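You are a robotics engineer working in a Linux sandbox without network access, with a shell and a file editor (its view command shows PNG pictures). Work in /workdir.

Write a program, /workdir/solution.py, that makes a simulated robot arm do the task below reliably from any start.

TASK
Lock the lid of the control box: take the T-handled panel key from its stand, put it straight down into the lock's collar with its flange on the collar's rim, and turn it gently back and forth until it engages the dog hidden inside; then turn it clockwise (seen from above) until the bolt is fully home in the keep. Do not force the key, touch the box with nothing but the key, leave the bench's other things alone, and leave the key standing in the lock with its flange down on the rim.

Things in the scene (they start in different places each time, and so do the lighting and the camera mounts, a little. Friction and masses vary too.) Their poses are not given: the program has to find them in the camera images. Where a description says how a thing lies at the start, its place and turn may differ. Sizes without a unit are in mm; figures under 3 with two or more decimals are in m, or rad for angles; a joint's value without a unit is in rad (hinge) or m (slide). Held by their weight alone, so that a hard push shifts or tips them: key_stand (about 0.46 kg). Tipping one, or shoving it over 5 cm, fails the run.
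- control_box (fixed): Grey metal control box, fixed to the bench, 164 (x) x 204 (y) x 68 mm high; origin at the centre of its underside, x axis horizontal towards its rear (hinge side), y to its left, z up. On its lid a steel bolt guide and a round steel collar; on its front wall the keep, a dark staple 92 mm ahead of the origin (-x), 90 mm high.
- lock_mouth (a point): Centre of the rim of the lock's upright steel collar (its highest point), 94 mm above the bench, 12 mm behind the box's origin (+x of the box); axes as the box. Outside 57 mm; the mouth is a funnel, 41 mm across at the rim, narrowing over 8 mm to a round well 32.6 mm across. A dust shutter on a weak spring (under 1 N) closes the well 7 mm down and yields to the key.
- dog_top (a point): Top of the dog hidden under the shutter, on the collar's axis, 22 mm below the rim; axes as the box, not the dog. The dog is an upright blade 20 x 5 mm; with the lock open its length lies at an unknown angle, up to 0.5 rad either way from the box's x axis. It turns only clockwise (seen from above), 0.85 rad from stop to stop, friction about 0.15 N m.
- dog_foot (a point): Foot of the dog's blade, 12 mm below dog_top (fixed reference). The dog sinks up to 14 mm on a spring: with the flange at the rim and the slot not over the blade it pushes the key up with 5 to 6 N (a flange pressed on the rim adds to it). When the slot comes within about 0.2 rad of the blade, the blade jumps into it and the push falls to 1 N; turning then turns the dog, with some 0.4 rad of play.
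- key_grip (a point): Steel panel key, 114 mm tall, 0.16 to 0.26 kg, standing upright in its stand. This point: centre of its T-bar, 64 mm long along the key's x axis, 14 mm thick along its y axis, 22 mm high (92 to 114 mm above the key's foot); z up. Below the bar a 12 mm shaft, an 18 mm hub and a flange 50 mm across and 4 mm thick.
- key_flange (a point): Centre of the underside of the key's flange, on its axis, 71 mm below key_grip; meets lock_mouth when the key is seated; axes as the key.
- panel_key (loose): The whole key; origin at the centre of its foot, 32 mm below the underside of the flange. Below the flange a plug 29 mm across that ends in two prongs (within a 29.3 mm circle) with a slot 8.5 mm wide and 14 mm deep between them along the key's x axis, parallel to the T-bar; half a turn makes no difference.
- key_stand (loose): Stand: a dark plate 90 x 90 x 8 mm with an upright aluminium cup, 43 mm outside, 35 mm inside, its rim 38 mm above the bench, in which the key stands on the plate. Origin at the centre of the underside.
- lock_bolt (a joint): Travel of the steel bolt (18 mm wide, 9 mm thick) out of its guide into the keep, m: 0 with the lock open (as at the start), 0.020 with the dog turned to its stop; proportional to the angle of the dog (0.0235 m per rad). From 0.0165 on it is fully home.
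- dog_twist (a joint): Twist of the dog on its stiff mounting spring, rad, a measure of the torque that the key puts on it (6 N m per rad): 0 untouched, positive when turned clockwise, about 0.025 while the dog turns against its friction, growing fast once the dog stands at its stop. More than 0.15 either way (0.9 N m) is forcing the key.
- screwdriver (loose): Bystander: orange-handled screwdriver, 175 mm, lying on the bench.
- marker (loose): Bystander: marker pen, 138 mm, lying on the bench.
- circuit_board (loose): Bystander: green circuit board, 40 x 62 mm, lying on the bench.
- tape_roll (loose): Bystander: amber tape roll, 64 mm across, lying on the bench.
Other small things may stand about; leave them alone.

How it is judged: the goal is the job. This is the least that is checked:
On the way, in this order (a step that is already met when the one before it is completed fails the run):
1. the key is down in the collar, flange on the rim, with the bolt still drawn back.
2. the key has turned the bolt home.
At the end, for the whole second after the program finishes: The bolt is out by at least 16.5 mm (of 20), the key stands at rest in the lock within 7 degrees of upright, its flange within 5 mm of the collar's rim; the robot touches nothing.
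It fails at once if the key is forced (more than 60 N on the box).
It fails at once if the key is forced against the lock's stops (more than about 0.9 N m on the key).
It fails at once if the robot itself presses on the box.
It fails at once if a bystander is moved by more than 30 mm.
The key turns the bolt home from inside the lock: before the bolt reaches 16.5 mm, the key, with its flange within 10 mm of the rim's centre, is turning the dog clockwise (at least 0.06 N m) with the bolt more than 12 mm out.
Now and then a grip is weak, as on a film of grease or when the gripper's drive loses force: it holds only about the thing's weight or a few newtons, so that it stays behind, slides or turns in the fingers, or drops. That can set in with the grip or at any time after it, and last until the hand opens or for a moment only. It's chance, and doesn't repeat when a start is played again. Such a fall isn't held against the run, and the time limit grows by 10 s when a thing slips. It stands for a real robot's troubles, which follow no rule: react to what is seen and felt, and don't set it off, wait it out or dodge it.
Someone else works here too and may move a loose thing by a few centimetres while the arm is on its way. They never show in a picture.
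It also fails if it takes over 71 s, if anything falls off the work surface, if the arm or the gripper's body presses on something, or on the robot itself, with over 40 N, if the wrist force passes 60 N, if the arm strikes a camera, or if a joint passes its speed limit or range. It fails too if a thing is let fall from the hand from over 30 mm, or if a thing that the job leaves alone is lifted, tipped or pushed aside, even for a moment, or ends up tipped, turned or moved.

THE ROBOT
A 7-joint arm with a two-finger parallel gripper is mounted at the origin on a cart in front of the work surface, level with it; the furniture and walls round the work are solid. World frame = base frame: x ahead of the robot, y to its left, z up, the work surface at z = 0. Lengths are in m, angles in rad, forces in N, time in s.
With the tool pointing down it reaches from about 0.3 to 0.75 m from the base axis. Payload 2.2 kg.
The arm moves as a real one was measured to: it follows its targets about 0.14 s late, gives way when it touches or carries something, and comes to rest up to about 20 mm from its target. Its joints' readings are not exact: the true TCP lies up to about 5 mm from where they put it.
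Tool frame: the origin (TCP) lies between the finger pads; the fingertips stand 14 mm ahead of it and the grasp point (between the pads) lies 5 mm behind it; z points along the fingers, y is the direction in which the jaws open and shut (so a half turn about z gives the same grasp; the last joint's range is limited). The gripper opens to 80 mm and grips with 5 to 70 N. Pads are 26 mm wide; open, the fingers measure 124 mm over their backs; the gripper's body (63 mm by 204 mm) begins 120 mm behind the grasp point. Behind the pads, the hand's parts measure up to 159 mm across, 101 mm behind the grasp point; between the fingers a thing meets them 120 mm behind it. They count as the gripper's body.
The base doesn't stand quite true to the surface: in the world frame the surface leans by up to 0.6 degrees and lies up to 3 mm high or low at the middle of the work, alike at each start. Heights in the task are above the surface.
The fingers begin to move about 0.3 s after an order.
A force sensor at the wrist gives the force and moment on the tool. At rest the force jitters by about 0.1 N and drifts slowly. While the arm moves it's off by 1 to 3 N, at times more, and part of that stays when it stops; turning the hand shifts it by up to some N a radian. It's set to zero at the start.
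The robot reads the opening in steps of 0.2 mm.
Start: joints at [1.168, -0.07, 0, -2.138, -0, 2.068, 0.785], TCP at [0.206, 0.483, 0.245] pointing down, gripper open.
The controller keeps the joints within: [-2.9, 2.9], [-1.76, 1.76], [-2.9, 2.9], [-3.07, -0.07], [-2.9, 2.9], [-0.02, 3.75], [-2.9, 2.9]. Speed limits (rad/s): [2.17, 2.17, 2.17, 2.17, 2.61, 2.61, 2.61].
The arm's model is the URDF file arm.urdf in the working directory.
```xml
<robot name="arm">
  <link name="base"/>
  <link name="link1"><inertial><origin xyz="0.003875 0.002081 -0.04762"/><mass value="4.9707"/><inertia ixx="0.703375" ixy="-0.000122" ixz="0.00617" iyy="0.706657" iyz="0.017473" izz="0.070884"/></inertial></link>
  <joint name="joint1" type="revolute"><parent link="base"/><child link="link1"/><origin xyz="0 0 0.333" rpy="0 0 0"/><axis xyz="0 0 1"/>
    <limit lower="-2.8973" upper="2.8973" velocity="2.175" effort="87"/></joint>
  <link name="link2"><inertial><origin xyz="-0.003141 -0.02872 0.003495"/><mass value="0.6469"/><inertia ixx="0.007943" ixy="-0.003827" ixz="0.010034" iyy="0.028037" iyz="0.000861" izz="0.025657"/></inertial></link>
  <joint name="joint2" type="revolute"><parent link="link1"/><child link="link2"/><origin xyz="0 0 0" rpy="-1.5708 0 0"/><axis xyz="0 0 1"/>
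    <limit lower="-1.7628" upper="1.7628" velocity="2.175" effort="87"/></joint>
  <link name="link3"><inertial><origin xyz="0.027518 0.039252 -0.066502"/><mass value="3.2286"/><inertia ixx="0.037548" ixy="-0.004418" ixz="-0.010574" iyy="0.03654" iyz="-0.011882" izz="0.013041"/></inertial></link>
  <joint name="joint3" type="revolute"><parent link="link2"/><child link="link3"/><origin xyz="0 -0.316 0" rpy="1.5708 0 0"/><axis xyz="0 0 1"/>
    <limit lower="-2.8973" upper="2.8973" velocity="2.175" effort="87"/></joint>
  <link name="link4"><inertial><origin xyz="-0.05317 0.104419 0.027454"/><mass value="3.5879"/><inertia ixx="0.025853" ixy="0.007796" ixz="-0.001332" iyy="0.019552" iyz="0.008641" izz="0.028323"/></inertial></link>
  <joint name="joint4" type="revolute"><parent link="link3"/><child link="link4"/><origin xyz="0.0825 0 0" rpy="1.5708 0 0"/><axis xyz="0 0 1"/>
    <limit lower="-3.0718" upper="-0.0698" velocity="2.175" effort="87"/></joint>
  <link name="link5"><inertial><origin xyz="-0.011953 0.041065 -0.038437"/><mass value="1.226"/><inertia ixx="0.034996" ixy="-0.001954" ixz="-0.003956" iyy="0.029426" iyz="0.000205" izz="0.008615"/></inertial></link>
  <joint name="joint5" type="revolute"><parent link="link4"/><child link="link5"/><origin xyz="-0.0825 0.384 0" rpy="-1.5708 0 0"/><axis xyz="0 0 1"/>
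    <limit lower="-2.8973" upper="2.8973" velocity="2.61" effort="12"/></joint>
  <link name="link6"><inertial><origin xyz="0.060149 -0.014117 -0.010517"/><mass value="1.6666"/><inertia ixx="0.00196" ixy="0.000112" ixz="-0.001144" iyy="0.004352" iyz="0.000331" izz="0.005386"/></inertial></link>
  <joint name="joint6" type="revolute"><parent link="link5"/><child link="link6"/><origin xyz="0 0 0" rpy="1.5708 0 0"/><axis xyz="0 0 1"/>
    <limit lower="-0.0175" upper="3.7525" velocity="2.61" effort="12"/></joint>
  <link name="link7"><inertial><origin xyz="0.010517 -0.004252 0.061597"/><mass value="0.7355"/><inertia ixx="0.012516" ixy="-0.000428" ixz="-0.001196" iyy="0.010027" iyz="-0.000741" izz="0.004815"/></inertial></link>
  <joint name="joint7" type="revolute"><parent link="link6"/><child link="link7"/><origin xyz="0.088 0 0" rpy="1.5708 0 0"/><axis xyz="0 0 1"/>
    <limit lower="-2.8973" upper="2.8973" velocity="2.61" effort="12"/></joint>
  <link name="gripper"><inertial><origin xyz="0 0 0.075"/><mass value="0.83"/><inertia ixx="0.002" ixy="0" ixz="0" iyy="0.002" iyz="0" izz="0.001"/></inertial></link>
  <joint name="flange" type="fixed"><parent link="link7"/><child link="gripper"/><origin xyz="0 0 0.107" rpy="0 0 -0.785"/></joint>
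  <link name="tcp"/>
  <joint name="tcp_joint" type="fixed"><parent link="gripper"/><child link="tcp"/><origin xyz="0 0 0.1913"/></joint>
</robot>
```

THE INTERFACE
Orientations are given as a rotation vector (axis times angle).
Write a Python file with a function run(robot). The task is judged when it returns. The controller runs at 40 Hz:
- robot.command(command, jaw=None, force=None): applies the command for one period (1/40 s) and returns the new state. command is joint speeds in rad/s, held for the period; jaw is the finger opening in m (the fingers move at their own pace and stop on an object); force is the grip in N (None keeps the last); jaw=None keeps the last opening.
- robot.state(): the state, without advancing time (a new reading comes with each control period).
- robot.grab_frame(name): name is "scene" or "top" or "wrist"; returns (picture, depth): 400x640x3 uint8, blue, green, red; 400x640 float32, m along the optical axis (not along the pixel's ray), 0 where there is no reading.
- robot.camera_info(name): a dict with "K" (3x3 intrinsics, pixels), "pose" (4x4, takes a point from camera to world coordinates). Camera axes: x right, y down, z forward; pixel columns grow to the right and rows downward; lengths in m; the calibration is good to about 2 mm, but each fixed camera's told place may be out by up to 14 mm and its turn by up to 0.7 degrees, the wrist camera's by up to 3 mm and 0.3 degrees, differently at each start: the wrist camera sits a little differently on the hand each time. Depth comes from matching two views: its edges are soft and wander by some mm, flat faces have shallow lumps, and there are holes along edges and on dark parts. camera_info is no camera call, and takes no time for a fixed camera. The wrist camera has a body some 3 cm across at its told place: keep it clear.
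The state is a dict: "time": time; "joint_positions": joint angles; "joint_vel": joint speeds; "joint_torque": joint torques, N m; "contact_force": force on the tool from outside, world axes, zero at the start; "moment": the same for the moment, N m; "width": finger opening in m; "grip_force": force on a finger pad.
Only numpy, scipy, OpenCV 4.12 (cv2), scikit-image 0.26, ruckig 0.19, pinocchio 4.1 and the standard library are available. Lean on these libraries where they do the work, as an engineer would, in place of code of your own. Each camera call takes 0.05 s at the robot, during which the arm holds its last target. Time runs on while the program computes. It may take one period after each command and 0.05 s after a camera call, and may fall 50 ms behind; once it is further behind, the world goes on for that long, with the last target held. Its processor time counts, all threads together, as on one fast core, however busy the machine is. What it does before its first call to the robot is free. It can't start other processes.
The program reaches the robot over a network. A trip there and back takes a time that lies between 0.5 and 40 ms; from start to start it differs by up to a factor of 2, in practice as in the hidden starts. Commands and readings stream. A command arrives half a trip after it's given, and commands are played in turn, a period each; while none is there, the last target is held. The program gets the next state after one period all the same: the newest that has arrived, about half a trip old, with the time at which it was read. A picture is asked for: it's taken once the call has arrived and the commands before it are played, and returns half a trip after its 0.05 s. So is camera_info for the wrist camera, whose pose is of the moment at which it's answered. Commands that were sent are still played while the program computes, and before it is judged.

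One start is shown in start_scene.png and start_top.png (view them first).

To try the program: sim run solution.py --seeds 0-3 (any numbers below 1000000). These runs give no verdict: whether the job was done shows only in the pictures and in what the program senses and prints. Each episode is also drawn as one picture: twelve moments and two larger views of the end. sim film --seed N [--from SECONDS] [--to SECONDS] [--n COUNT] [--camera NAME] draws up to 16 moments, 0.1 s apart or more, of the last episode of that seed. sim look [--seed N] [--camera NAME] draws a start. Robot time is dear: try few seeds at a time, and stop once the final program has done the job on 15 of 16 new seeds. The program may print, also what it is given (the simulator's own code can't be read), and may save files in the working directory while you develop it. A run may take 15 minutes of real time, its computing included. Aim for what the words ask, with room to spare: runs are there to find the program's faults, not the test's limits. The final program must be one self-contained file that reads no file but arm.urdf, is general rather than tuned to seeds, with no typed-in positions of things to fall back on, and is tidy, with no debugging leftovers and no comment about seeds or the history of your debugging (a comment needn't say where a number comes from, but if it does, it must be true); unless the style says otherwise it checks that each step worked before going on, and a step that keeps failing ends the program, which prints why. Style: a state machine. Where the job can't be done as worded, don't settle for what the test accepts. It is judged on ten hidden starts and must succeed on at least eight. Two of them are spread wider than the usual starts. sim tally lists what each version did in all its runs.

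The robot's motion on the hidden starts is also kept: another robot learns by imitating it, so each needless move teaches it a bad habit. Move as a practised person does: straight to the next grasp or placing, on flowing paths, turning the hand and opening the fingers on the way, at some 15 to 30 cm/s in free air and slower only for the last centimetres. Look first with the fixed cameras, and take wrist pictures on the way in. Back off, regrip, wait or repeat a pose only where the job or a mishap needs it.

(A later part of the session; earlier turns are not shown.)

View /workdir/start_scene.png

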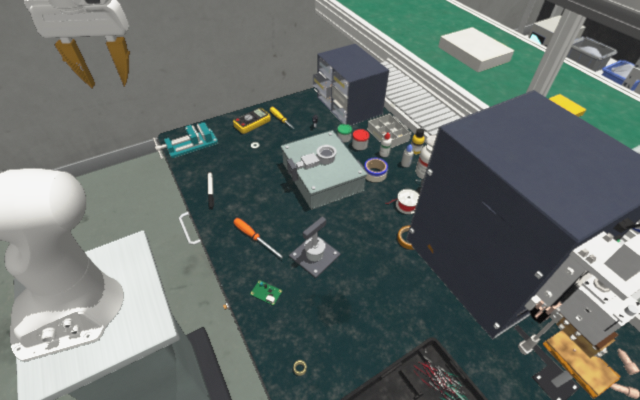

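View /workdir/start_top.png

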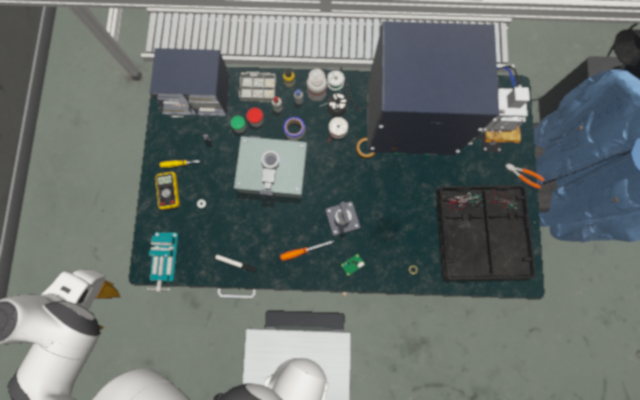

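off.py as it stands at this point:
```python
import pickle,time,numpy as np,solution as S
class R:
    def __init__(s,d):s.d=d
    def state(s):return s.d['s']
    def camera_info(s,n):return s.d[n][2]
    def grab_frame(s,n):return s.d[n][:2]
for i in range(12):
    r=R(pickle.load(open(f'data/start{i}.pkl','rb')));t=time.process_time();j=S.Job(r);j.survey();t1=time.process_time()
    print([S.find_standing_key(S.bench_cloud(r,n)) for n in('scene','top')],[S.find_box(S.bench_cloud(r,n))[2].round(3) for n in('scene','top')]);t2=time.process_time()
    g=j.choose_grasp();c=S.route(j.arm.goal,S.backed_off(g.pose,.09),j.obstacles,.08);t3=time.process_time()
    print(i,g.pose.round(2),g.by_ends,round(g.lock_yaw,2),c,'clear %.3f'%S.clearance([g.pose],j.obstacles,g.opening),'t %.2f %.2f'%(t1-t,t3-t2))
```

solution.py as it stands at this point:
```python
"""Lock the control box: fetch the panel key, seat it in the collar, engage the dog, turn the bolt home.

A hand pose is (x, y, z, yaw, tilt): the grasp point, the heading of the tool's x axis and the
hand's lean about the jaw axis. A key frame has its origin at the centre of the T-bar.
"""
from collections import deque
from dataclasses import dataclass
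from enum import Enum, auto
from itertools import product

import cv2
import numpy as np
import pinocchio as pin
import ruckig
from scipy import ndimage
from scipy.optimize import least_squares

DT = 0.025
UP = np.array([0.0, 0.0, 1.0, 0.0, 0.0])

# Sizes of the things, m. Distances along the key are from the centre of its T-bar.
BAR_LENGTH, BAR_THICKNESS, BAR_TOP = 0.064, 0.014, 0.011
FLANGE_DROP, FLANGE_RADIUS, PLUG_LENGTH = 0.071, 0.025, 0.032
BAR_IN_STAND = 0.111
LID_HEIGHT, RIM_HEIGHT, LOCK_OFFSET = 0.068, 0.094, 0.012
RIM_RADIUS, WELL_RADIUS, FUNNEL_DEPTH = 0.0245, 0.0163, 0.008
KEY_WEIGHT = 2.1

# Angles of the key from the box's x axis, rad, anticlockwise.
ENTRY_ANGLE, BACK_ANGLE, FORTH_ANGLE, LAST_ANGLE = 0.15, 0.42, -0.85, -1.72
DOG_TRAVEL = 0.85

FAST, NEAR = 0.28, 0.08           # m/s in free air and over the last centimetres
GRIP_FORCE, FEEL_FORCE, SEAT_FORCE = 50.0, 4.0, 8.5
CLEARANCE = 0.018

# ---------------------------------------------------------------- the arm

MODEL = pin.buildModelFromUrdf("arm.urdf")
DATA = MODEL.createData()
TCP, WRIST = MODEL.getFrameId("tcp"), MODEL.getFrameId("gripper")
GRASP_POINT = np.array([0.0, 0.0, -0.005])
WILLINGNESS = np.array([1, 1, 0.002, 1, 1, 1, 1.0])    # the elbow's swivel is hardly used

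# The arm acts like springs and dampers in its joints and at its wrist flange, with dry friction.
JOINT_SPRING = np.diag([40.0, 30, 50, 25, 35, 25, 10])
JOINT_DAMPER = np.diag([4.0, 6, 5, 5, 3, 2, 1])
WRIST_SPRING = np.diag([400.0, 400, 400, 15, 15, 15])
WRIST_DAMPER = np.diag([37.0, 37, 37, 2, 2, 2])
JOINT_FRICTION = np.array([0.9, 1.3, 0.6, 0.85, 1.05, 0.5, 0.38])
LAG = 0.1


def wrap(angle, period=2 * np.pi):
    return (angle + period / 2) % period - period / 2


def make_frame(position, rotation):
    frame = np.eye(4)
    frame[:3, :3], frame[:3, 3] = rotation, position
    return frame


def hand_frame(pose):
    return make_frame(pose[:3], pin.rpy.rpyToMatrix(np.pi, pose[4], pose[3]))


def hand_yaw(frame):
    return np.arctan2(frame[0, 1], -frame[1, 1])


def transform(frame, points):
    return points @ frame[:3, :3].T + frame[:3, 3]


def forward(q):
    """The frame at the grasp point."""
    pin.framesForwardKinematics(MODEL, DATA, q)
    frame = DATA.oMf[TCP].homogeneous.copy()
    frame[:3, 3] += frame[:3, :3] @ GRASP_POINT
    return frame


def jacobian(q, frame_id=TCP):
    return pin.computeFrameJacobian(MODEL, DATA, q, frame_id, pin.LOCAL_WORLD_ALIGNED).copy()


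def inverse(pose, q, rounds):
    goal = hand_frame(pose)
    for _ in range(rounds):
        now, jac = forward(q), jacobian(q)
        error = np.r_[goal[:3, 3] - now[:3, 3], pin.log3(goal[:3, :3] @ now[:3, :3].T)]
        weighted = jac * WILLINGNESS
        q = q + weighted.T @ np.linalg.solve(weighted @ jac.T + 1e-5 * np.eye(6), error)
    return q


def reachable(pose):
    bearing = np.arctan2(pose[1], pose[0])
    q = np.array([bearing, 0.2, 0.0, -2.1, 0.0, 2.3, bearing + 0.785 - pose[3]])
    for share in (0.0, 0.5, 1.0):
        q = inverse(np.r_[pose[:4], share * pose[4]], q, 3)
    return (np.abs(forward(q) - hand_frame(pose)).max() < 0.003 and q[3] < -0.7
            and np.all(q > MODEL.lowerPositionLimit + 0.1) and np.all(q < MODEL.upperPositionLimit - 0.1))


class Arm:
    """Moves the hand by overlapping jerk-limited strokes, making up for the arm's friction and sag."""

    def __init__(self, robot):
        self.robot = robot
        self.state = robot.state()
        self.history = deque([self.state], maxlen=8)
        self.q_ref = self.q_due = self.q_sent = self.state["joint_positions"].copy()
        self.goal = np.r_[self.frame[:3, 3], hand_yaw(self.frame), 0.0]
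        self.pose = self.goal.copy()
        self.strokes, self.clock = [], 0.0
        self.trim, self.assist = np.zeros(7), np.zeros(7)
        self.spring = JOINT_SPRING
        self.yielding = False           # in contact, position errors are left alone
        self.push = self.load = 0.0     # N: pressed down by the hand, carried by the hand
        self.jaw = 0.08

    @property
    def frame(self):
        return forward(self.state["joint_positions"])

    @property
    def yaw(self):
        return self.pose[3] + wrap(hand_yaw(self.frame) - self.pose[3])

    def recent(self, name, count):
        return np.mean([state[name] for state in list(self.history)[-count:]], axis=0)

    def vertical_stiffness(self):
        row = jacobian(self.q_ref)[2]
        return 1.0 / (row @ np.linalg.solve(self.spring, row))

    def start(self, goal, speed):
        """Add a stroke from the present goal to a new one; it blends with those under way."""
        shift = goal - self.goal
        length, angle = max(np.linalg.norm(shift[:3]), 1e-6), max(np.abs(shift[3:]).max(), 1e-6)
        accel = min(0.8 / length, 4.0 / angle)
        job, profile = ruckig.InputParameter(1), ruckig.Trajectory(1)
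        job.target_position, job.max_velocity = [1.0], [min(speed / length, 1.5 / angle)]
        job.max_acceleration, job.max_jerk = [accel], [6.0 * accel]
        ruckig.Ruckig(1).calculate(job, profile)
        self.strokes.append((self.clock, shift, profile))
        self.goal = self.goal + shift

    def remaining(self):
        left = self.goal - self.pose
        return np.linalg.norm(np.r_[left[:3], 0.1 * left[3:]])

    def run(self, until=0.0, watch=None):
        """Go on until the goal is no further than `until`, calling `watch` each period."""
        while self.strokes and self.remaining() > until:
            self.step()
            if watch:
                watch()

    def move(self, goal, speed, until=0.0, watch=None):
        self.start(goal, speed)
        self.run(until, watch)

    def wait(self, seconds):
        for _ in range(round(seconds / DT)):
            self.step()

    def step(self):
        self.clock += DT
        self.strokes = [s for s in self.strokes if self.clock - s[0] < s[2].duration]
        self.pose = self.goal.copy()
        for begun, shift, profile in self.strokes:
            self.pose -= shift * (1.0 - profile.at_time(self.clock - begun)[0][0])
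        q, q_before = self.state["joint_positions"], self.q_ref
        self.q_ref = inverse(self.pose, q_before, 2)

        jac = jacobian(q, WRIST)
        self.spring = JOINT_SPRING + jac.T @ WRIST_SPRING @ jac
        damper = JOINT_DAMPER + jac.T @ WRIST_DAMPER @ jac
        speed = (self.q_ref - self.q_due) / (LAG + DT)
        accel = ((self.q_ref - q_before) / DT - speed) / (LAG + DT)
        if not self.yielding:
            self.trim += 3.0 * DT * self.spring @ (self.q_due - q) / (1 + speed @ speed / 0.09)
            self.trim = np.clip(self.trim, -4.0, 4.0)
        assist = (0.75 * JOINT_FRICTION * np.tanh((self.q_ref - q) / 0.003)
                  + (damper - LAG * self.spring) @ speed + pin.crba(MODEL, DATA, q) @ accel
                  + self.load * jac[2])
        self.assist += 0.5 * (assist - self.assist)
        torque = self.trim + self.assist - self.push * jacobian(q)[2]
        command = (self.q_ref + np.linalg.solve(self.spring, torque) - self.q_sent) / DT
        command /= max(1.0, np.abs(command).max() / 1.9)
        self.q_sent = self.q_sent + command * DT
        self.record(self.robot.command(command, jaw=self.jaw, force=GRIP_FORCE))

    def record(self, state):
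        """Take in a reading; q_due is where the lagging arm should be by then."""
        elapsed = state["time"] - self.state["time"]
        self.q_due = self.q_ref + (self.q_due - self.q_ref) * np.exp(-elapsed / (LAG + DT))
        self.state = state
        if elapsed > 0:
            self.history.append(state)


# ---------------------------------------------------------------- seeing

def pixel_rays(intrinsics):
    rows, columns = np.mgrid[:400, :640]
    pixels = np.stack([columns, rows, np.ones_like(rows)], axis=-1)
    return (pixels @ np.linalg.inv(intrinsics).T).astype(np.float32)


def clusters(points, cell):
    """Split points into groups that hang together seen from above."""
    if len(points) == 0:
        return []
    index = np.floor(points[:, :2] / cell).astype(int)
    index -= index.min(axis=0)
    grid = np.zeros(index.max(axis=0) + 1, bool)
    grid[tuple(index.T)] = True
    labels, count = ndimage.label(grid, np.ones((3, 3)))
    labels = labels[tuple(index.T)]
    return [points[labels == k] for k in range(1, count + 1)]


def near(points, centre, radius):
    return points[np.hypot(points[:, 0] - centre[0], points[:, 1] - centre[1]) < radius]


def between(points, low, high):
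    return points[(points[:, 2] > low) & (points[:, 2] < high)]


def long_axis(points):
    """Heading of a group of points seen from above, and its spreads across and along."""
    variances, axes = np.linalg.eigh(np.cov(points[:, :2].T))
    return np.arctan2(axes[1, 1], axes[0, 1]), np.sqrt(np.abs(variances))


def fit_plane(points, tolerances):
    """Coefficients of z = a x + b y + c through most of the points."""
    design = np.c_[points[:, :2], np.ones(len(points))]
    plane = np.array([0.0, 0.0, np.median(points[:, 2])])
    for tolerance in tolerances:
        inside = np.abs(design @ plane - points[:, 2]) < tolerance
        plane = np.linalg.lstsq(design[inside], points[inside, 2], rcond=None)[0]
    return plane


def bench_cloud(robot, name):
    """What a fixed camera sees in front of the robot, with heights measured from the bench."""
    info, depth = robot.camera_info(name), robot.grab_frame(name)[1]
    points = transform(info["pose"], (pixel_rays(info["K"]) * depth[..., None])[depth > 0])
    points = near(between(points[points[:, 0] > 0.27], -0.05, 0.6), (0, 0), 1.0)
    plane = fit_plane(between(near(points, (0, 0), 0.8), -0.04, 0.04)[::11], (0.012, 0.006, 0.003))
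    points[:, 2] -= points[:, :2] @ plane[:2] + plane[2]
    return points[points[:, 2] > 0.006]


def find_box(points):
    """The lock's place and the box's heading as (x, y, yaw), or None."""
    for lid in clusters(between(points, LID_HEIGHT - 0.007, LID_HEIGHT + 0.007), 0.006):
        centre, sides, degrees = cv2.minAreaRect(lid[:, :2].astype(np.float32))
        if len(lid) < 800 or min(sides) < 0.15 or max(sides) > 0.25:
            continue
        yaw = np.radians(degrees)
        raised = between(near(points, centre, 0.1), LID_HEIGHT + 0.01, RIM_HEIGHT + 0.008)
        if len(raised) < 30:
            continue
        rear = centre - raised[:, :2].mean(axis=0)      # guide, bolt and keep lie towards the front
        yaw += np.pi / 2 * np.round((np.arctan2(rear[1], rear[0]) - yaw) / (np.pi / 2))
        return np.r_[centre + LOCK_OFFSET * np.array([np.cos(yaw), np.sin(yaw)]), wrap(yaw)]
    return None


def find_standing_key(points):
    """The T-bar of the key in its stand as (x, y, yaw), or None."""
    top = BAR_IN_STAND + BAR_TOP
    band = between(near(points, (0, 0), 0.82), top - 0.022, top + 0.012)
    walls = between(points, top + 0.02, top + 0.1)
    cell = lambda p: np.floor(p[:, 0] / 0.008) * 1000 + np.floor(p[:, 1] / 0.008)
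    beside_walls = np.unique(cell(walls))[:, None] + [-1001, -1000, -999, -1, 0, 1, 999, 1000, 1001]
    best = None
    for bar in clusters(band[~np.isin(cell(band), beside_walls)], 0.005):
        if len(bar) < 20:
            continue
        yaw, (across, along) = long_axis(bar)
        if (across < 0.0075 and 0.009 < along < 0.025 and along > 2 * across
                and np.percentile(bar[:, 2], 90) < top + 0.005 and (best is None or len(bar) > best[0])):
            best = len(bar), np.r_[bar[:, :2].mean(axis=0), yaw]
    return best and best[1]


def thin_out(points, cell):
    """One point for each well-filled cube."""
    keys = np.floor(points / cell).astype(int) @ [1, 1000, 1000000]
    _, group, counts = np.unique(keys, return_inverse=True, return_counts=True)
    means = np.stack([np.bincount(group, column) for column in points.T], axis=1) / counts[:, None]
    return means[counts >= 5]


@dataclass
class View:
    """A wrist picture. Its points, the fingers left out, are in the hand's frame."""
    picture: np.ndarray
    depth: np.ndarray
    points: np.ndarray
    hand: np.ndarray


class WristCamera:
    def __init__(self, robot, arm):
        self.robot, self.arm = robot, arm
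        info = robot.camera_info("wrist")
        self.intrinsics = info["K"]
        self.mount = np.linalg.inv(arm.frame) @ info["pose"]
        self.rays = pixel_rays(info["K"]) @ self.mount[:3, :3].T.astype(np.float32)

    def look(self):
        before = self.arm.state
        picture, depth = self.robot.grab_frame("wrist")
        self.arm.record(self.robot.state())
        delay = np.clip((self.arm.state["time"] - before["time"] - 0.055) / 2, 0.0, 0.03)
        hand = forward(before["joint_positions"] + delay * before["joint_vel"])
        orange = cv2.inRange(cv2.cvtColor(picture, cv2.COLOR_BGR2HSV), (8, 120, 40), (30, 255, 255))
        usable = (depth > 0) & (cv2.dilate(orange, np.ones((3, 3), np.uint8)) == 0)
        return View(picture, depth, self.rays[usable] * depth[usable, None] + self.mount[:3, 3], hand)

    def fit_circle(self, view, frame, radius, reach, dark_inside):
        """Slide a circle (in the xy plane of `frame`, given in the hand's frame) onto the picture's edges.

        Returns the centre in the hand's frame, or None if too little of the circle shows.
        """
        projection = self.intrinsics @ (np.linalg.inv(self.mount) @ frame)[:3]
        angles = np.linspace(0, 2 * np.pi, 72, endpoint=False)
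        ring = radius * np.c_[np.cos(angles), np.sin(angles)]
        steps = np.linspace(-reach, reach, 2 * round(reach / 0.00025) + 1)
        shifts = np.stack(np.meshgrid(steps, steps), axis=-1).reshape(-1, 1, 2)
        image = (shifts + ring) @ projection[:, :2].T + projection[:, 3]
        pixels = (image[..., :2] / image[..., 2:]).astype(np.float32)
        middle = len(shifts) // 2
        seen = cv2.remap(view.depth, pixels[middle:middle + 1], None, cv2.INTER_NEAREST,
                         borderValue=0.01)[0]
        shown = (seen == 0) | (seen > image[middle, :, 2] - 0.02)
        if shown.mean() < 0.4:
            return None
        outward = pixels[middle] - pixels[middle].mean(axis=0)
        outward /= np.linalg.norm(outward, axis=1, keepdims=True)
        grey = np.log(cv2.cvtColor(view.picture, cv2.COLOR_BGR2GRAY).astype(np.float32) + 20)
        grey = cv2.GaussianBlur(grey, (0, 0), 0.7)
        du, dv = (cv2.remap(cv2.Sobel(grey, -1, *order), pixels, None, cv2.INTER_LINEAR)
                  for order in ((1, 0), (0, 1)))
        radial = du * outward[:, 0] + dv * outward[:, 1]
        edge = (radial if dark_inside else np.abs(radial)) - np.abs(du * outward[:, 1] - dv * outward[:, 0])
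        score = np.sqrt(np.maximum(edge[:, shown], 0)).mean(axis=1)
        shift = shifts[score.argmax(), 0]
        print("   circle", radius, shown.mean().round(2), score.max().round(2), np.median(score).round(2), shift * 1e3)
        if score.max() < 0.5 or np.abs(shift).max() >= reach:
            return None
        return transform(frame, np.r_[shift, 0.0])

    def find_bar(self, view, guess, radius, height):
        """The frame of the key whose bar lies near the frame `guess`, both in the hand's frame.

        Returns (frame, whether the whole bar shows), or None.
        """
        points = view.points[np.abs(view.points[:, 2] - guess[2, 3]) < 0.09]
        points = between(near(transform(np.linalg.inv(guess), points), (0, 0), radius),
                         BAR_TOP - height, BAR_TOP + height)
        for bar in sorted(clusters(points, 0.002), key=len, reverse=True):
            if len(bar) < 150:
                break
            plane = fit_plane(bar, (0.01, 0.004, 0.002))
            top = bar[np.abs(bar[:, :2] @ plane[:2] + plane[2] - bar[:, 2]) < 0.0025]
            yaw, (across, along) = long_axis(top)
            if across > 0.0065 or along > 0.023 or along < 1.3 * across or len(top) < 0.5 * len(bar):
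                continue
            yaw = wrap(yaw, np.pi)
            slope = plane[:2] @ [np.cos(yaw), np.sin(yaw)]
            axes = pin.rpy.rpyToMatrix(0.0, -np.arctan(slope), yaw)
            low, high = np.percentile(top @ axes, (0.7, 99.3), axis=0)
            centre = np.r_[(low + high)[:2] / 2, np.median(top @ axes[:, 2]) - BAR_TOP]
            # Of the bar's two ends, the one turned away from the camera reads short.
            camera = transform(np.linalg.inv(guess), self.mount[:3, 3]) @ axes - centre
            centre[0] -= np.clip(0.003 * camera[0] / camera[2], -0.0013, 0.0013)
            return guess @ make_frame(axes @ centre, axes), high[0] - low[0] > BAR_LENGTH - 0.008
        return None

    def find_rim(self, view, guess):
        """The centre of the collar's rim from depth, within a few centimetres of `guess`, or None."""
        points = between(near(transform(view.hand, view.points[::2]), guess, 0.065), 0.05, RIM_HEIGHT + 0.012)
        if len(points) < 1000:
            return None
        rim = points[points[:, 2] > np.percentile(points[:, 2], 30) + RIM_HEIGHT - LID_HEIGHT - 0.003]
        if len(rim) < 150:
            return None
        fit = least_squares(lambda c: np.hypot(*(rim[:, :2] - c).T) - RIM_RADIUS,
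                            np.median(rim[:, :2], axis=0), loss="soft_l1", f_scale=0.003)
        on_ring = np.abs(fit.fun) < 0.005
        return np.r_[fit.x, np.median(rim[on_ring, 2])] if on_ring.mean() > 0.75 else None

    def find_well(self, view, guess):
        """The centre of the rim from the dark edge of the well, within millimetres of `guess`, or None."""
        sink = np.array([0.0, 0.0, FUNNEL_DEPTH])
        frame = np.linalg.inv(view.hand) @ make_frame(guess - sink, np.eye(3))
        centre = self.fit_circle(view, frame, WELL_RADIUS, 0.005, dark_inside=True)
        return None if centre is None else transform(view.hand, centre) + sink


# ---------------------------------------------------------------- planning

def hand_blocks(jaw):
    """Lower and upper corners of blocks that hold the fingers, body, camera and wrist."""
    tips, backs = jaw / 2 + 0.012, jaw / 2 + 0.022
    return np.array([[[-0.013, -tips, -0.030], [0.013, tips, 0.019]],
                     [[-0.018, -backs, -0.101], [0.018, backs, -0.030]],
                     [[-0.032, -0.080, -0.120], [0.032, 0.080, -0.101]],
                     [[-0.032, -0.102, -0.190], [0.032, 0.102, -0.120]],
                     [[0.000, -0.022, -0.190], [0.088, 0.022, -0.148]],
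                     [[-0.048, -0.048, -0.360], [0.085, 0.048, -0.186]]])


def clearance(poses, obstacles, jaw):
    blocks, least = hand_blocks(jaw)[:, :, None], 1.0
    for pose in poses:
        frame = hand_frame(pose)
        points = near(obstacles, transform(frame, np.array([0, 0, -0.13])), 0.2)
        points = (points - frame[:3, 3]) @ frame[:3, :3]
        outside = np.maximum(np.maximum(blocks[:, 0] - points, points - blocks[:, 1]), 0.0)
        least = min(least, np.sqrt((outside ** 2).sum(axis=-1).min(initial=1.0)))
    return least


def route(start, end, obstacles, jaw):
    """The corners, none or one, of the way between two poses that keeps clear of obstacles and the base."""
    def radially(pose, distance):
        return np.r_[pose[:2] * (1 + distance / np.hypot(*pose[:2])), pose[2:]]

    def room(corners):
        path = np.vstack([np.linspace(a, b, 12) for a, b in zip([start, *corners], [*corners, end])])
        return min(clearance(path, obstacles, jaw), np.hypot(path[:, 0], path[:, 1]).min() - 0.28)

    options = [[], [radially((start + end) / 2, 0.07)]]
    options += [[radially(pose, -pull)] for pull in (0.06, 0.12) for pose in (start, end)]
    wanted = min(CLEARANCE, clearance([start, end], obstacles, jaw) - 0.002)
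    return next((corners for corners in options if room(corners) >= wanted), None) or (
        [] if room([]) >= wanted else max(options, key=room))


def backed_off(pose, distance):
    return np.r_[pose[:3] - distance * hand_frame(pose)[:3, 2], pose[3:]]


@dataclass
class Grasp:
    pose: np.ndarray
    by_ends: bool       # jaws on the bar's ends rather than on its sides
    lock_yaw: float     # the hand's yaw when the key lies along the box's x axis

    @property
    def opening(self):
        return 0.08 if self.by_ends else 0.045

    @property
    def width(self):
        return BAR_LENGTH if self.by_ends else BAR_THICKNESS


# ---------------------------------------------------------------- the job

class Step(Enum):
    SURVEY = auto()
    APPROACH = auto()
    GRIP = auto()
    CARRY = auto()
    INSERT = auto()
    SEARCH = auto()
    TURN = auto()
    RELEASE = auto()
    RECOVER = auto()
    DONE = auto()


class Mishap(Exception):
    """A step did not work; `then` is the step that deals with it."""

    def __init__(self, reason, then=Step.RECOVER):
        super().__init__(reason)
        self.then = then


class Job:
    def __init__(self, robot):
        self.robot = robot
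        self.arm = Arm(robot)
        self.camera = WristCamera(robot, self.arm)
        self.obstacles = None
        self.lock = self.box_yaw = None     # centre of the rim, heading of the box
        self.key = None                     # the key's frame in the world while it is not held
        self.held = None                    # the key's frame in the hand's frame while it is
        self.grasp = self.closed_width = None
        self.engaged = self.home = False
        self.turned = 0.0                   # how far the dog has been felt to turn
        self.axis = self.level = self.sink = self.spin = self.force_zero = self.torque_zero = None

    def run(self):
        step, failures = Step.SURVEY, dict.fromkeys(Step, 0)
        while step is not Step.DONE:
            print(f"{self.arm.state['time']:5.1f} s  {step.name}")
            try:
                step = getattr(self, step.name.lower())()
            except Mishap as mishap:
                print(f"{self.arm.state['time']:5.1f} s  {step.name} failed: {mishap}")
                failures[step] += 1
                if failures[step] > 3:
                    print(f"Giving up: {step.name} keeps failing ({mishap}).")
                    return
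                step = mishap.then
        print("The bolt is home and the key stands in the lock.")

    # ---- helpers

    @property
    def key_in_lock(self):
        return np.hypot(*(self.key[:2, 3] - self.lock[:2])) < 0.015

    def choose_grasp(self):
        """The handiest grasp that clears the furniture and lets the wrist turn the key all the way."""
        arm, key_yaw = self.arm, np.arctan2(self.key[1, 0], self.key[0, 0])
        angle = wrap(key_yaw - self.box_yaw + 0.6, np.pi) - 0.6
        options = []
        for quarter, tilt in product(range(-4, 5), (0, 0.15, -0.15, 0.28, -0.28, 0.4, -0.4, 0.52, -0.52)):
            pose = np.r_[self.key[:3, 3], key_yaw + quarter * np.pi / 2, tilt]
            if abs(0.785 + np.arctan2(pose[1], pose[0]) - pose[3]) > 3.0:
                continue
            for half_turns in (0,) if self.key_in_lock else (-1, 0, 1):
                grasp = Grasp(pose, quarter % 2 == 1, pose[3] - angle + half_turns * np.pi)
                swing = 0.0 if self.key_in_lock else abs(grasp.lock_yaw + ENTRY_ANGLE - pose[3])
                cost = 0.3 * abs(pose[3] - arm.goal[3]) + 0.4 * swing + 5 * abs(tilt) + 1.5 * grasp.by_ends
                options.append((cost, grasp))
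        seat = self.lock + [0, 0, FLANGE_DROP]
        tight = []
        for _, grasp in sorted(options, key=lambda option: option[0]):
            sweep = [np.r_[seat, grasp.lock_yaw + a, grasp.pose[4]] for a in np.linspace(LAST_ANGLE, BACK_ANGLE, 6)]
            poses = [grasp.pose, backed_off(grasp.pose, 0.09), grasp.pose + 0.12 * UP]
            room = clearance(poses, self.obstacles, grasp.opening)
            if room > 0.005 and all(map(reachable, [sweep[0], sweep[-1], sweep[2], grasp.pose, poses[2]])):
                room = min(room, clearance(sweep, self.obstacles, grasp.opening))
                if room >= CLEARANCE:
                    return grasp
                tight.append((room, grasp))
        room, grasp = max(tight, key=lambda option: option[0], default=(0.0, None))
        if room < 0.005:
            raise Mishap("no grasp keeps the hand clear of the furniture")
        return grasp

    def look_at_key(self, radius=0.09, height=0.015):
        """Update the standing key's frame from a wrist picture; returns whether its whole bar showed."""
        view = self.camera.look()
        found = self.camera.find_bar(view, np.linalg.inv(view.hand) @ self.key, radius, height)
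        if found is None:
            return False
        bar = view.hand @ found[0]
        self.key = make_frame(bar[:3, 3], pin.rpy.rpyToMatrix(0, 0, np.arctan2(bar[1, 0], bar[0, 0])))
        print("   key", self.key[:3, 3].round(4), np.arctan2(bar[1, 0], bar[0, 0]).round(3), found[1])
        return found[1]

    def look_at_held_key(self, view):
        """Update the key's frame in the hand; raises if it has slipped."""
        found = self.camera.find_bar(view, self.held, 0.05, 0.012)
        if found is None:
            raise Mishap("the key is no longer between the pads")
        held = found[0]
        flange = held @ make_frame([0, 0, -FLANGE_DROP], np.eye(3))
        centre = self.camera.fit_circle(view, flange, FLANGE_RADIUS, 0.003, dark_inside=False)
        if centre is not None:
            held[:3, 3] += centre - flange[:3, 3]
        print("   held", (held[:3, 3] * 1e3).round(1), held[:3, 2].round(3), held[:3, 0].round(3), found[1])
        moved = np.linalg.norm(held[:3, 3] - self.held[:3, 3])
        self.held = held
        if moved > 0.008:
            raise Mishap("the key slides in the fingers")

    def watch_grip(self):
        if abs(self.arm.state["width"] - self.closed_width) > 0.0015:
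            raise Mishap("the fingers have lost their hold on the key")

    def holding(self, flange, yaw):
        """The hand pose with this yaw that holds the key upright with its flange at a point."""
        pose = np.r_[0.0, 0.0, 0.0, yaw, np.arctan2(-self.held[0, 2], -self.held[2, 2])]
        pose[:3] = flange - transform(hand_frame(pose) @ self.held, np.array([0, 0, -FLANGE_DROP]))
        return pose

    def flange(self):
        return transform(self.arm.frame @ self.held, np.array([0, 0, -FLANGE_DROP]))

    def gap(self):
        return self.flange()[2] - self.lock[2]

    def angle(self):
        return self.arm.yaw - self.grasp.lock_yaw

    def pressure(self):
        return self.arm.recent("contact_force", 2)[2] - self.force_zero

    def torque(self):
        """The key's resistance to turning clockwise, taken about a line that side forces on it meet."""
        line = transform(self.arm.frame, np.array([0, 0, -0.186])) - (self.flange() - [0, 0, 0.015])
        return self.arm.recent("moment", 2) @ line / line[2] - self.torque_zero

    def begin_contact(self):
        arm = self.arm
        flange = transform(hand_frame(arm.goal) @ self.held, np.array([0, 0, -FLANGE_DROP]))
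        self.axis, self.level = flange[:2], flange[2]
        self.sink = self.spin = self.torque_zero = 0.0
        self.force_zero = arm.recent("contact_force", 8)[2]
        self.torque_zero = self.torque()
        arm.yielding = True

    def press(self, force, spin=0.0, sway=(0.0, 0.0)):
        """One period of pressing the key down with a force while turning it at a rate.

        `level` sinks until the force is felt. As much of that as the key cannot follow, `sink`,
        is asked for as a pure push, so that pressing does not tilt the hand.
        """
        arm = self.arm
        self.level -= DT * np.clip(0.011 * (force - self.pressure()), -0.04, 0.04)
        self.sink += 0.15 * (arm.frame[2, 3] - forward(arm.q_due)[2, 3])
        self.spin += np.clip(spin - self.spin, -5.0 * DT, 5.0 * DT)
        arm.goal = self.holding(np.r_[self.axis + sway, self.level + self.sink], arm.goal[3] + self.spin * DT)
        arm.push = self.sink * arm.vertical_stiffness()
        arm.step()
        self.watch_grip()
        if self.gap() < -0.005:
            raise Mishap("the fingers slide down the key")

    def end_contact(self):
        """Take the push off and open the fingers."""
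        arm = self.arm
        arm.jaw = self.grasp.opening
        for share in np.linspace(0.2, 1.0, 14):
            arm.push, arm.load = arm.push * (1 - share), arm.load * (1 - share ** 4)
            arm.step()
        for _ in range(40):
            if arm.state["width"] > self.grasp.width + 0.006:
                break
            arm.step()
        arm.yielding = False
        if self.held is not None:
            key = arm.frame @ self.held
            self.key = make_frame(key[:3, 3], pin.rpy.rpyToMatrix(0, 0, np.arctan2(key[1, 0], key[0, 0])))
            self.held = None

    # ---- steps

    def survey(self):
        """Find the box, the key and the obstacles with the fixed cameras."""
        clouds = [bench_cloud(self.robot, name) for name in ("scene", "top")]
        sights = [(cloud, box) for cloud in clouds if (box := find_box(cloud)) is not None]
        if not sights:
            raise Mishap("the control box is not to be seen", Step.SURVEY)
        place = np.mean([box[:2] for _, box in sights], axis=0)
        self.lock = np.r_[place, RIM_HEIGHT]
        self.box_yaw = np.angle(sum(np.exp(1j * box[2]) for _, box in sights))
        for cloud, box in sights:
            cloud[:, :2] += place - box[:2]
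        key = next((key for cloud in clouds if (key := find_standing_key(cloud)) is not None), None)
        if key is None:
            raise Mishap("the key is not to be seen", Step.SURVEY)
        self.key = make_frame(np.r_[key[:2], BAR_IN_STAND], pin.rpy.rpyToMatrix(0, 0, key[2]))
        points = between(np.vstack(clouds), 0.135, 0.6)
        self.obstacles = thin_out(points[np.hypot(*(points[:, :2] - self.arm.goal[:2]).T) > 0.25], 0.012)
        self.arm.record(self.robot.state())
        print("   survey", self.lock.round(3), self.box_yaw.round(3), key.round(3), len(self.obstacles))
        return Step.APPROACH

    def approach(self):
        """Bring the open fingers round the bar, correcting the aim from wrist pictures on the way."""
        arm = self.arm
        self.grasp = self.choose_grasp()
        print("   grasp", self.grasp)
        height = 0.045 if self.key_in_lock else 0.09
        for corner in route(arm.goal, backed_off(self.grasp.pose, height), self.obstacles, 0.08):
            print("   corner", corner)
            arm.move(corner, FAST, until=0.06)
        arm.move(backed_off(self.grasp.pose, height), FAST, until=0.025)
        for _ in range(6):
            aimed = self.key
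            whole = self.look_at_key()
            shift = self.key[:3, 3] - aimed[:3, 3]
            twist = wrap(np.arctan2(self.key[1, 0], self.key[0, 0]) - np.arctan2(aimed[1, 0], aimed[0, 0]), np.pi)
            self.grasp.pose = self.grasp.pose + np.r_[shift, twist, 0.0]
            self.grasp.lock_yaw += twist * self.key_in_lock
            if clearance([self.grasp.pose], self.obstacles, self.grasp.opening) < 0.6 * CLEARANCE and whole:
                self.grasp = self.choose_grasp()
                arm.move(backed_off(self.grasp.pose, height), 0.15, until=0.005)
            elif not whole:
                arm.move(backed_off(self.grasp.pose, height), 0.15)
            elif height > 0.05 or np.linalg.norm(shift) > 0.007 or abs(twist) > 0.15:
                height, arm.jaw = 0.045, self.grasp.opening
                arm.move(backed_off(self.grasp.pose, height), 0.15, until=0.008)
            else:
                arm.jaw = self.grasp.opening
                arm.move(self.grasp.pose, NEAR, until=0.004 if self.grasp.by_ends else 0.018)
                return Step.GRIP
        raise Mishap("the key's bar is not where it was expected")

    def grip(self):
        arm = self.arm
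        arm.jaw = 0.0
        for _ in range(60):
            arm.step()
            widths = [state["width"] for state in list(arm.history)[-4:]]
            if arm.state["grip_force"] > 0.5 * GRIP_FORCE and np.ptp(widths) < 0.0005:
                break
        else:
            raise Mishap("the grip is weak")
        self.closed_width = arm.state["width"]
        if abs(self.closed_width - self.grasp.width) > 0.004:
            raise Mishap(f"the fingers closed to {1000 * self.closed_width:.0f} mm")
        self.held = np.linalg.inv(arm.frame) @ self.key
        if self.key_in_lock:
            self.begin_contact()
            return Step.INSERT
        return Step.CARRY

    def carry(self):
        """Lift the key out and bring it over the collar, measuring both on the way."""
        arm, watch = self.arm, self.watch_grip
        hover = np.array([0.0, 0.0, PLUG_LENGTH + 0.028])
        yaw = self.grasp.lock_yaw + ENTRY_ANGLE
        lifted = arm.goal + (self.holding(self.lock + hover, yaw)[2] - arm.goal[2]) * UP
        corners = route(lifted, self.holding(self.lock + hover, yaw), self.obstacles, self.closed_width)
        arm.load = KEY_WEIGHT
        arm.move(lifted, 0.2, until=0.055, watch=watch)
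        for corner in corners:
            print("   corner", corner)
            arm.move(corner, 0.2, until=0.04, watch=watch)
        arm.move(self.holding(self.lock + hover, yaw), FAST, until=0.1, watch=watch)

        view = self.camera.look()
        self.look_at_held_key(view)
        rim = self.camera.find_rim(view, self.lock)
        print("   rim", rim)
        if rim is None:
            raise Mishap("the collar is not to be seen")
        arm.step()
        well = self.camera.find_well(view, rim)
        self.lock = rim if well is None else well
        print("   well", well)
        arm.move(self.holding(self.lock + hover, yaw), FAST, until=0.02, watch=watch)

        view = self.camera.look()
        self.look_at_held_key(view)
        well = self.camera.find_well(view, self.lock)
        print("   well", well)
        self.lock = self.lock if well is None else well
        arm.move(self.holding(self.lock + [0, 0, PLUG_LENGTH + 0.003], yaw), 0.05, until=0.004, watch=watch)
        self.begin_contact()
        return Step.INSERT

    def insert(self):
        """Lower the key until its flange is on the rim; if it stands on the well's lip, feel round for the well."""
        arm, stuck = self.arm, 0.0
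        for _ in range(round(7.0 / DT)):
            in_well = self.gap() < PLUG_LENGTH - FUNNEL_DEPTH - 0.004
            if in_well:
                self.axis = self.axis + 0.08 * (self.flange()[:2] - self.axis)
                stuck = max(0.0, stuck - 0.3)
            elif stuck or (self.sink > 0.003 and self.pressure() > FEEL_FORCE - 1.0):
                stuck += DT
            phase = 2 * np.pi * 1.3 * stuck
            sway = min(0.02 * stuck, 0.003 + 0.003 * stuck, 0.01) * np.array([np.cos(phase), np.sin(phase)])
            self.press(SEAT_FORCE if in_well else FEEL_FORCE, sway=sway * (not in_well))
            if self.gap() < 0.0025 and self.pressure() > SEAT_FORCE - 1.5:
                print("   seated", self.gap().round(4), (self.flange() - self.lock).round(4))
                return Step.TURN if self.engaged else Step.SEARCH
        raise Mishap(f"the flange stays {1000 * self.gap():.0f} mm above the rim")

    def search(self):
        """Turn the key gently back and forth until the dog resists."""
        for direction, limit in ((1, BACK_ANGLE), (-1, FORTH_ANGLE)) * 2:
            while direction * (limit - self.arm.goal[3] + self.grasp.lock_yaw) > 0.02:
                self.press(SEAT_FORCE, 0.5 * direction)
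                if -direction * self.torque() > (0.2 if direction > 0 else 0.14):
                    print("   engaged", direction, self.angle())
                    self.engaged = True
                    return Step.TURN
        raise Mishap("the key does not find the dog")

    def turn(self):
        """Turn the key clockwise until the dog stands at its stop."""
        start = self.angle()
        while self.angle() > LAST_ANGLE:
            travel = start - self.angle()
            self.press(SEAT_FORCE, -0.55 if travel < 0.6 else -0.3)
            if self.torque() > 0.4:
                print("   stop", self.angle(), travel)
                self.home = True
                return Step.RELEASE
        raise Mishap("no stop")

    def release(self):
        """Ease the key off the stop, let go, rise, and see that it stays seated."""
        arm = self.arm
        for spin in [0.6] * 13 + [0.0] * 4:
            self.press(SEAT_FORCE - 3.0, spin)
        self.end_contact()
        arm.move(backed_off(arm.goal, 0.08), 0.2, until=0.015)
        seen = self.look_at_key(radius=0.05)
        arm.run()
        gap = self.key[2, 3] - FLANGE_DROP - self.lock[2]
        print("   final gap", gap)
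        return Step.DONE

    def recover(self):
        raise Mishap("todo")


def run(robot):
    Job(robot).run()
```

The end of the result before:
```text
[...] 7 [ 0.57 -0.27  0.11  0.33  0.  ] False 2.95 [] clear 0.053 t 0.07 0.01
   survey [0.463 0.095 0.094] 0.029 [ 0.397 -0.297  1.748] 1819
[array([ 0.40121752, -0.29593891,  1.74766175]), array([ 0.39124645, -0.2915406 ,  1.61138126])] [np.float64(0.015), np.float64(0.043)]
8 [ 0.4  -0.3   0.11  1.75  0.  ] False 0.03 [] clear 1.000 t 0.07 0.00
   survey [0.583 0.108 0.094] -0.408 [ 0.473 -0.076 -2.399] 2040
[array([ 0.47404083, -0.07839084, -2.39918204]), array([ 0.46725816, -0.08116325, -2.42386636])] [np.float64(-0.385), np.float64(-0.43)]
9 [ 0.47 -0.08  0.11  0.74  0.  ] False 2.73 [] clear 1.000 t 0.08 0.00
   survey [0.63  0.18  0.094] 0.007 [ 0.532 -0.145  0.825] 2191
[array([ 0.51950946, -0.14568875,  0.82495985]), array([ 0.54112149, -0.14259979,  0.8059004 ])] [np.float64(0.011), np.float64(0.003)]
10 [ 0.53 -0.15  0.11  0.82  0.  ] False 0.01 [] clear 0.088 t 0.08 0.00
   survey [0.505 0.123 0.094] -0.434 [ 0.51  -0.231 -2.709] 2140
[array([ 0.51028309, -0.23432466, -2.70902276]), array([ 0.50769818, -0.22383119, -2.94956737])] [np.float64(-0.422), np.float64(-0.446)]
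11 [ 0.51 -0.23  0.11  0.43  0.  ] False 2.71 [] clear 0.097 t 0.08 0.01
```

```bash
cd /workdir; python3 - <<'E'
s=open('solution.py').read()
a=s.index("        yaw = np.radians(degrees)\n");b=s.index("    return None\n\n\ndef find_standing_key")
s=s[:a]+'''        top = between(near(points, centre, 0.1), LID_HEIGHT - 0.01, RIM_HEIGHT + 0.01)

        def front_height(yaw):
            """The bolt and its guide raise a strip from the collar to the box's front."""
            x, y = ((top[:, :2] - centre) @ pin.rpy.rpyToMatrix(0, 0, yaw)[:2, :2]).T
            strip = top[(x < -0.025) & (x > -0.07) & (np.abs(y) < 0.014), 2]
            return strip.mean() if len(strip) else 0.0

        yaw = max(np.radians(degrees + np.array([0, 90, 180, 270])), key=front_height)
        return np.r_[centre + LOCK_OFFSET * np.array([np.cos(yaw), np.sin(yaw)]), wrap(yaw)]
'''+s[b:]
s=s.replace("5 * abs(tilt) + 1.5 * grasp.by_ends","10 * abs(tilt) + 4.5 * grasp.by_ends").replace("Limit + 0.1)","Limit + 0.06)").replace("Limit - 0.1)","Limit - 0.06)")
s=s.replace('''    def fit_circle(self''','''    def would_show(self, view, point, radius):
        """Whether a level disc would now be in sight, past the fingers and the key as they stood in `view`."""
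        angles = np.linspace(0, 2 * np.pi, 16, endpoint=False)
        ring = point + radius * np.c_[np.cos(angles), np.sin(angles), 0 * angles]
        image = transform(np.linalg.inv(self.arm.frame @ self.mount), ring) @ self.intrinsics.T
        pixels = (image[None, :, :2] / image[:, 2:]).astype(np.float32)
        depth = cv2.remap(view.depth, pixels, None, cv2.INTER_NEAREST, borderValue=0.01)
        return not np.any((depth > 0) & (depth < 0.255))

    def fit_circle(self''')
a=s.index("    def carry(self)");b=s.index("    def insert(self)")
s=s[:a]+'''    def carry(self):
        """Lift the key out and bring it over the collar, measuring both on the way."""
        arm, watch = self.arm, self.watch_grip

        def over_lock(height=0.028):
            return self.holding(self.lock + [0, 0, PLUG_LENGTH + height], self.grasp.lock_yaw + ENTRY_ANGLE)

        lifted = arm.goal + (over_lock()[2] - arm.goal[2]) * UP
        corners = route(lifted, over_lock(), self.obstacles, self.closed_width)
        arm.load = KEY_WEIGHT
        arm.move(lifted, 0.2, until=lifted[2] - arm.goal[2] - 0.03, watch=watch)
        view = self.look_at_held_key()
        arm.run(until=0.055, watch=watch)
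        for corner in corners:
            print("   corner", corner)
            arm.move(corner, 0.2, until=0.04, watch=watch)
        arm.move(over_lock(), FAST, until=0.2, watch=watch)
        while arm.remaining() > 0.08 or not self.camera.would_show(view, self.lock, 0.035):
            if arm.remaining() < 0.02 or (arm.remaining() < 0.2 and self.about_to_hide(view)):
                break
            arm.step()
            watch()
        if not self.look_at_lock(self.camera.look()):
            heading = over_lock()[3]
            arm.move(over_lock() - 0.05 * np.r_[np.cos(heading), np.sin(heading), 0, 0, 0], 0.15, watch=watch)
            if not self.look_at_lock(self.camera.look()):
                raise Mishap("the collar is not to be seen")
        arm.move(over_lock(), FAST, until=0.015, watch=watch)

        well = self.camera.find_well(self.look_at_held_key(), self.lock)
        print("   well", well)
        self.lock = self.lock if well is None else well
        arm.move(over_lock(0.003), 0.05, until=0.004, watch=watch)
        self.begin_contact()
        return Step.INSERT

'''+s[b:]
s=s.replace('''        while arm.remaining() > 0.08 or not self.camera.would_show(view, self.lock, 0.035):
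            if arm.remaining() < 0.02 or (arm.remaining() < 0.2 and self.about_to_hide(view)):
                break
            arm.step()
            watch()
''','''        while arm.remaining() > 0.02 and not self.camera.would_show(view, self.lock, 0.04):
            arm.step()
            watch()
        while arm.remaining() > 0.06 and self.camera.would_show(view, self.lock, 0.04):
            arm.step()
            watch()
''')
s=s.replace('''    def look_at_held_key(self, view):
        """Update the key's frame in the hand; raises if it has slipped."""
''','''    def look_at_lock(self, view):
        """Update the lock's place from a wrist picture; returns whether the collar showed."""
        rim = self.camera.find_rim(view, self.lock)
        if rim is None:
            return False
        well = self.camera.find_well(view, rim)
        print("   rim", rim, "well", well, self.arm.remaining())
        self.lock = rim if well is None else well
        return True

    def look_at_held_key(self):
        """Take a wrist picture and update the key's frame in the hand; raises if it has slipped."""
        view = self.camera.look()
''').replace('''            raise Mishap("the key slides in the fingers")
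''','''            raise Mishap("the key slides in the fingers")
        return view
''')
open('solution.py','w').write(s)
E
OMP_NUM_THREADS=1 python3 off.py | grep -v survey | cut -c1-200 | sed 's/.*) *\] \[np/[np/'; cat > go.sh <<'E'
cat solution.py $2 rec.py > dev.py; sim run dev.py --seeds $1
E
sh go.sh 0-1
```

```text
[np.float64(0.057), np.float64(0.059)]
0 [ 0.45 -0.16  0.11  2.54  0.  ] False 3.2 [] clear 1.000 t 0.10 0.00
[np.float64(-2.634), np.float64(-2.621)]
1 [ 0.48 -0.31  0.11  0.26  0.  ] False 0.51 [] clear 1.000 t 0.09 0.00
[np.float64(-0.017), np.float64(-0.054)]
2 [ 0.5  -0.13  0.11  0.39  0.  ] False 3.11 [] clear 1.000 t 0.08 0.00
[np.float64(0.02), np.float64(0.057)]
3 [ 0.66 -0.28  0.11  0.68 -0.52] False 3.18 [] clear 0.022 t 0.07 0.12
[np.float64(-0.258), np.float64(2.919)]
4 [ 0.66 -0.2   0.11  2.75  0.28] False 1.33 [] clear 0.028 t 0.08 0.02
[np.float64(-0.23), np.float64(-0.211)]
5 [ 0.62 -0.29  0.11  0.32 -0.15] False 2.92 [] clear 0.031 t 0.08 0.01
[np.float64(-0.39), np.float64(-0.402)]
6 [ 0.41 -0.1   0.11  3.29  0.  ] False 2.75 [] clear 1.000 t 0.08 0.01
[np.float64(-0.209), np.float64(-0.17)]
7 [ 0.57 -0.27  0.11  0.33  0.  ] False 2.95 [] clear 0.053 t 0.08 0.01
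[np.float64(-3.127), np.float64(0.043)]
8 [ 0.41 -0.3   0.11  1.75  0.  ] False 1.6 [] clear 1.000 t 0.08 0.00
[np.float64(-0.385), np.float64(-0.43)]
9 [ 0.47 -0.08  0.11  0.74  0.  ] False 2.73 [] clear 1.000 t 0.07 0.01
[np.float64(-3.13), np.float64(0.003)]
10 [ 0.54 -0.14  0.11  0.82  0.  ] False 1.58 [] clear 0.064 t 0.08 0.00
[np.float64(-0.422), np.float64(-0.446)]
11 [ 0.51 -0.23  0.11  0.43  0.  ] False 2.71 [] clear 0.097 t 0.09 0.01
seed 0: ran (15.37 s, 0.1 s of it while the program computed)
  peaks (forces smoothed over 0.04 s; joint_speed as a share of its limit): {'wrist_N': 6.64, 'joint_speed': 0.51}
  printed:
      0.0 s  SURVEY
       survey [0.63  0.042 0.094] 0.068 [ 0.446 -0.16   2.543] 1903
      0.2 s  APPROACH
       grasp Grasp(pose=array([ 0.4461181 , -0.16011054,  0.111     ,  2.54346641,  0.        ]), by_ends=False, lock_yaw=np.float64(3.209399017355488))
       key [ 0.4495 -0.1568  0.1128] 2.596 True
       key [ 0.4494 -0.1582  0.1124] 2.601 True
      3.9 s  GRIP
      4.6 s  CARRY
       circle 0.025 0.65 0.98 0.38 [0.25 0.25]
       held [ 1.2 -1.1 -0.4] [ 0.023 -0.    -1.   ] [ 1.    -0.     0.023] True
       rim [0.63471307 0.0417092  0.09532117] well None 0.01790698222659376
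       circle 0.025 0.64 0.5 0.27 [-0.5   0.75]
       held [ 0.2 -1.4 -0.3] [ 0.022 -0.    -1.   ] [1.    0.    0.022] True
       well None
      7.1 s  INSERT
     14.1 s  INSERT failed: the flange stays 9 mm above the rim
     14.1 s  RECOVER
     14.1 s  RECOVER failed: todo
     14.1 s  RECOVER
     14.1 s  RECOVER failed: todo
     14.1 s  RECOVER
     14.1 s  RECOVER failed: todo
     14.1 s  RECOVER
     14.1 s  RECOVER failed: todo
    Giving up: RECOVER keeps failing (todo).
    log 2883
seed 1: ran (17.52 s)
  peaks (forces smoothed over 0.04 s; joint_speed as a share of its limit): {'wrist_N': 8.54, 'joint_speed': 0.36}
  printed:
      0.0 s  SURVEY
       survey [0.508 0.092 0.094] -2.627 [ 0.478 -0.314 -2.884] 2020
      0.1 s  APPROACH
       grasp Grasp(pose=array([ 0.47823986, -0.31365333,  0.111     ,  0.25746769,  0.        ]), by_ends=False, lock_yaw=np.float64(0.5149603132599226))
       key [ 0.4899 -0.3131  0.1103] -2.835 False
       key [ 0.4834 -0.3167  0.1105] -2.826 True
       key [ 0.4827 -0.3163  0.1104] -2.834 True
      4.9 s  GRIP
      5.6 s  CARRY
       circle 0.025 0.65 0.78 0.27 [0.25 0.5 ]
       held [ 0.3 -3.4 -1.4] [ 0.005 -0.    -1.   ] [-1.    -0.003 -0.005] True
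       circle 0.0163 1.0 1.04 0.24 [0.25 0.5 ]
       rim [0.5345059  0.10066139 0.09074249] well [0.5347559  0.10116139 0.09074249] 0.0585696932618547
       circle 0.025 0.69 0.6 0.24 [0.75 0.75]
       held [-0.3 -3.1 -1.4] [ 0.006 -0.    -1.   ] [-1.    -0.01  -0.006] True
       circle 0.0163 1.0 1.07 0.26 [ 0.5  -0.25]
       well [0.5352559  0.10091139 0.09074249]
      8.6 s  INSERT
       seated 0.0012 [-0.0012 -0.0021  0.0012]
      9.9 s  SEARCH
       engaged -1 -0.3442771993104846
     12.3 s  TURN
       stop -1.301269389218481 0.9502639339247269
     14.5 s  RELEASE
       key [0.5388 0.1043 0.1632] 2.538 True
       final gap 0.0014477479889731942
    The bolt is home and the key stands in the lock.
    log 2880
seed 0 drawn, picture: /workdir/pics/film_16_0.png
seed 1 drawn, picture: /workdir/pics/film_16_1.png
2 run
```

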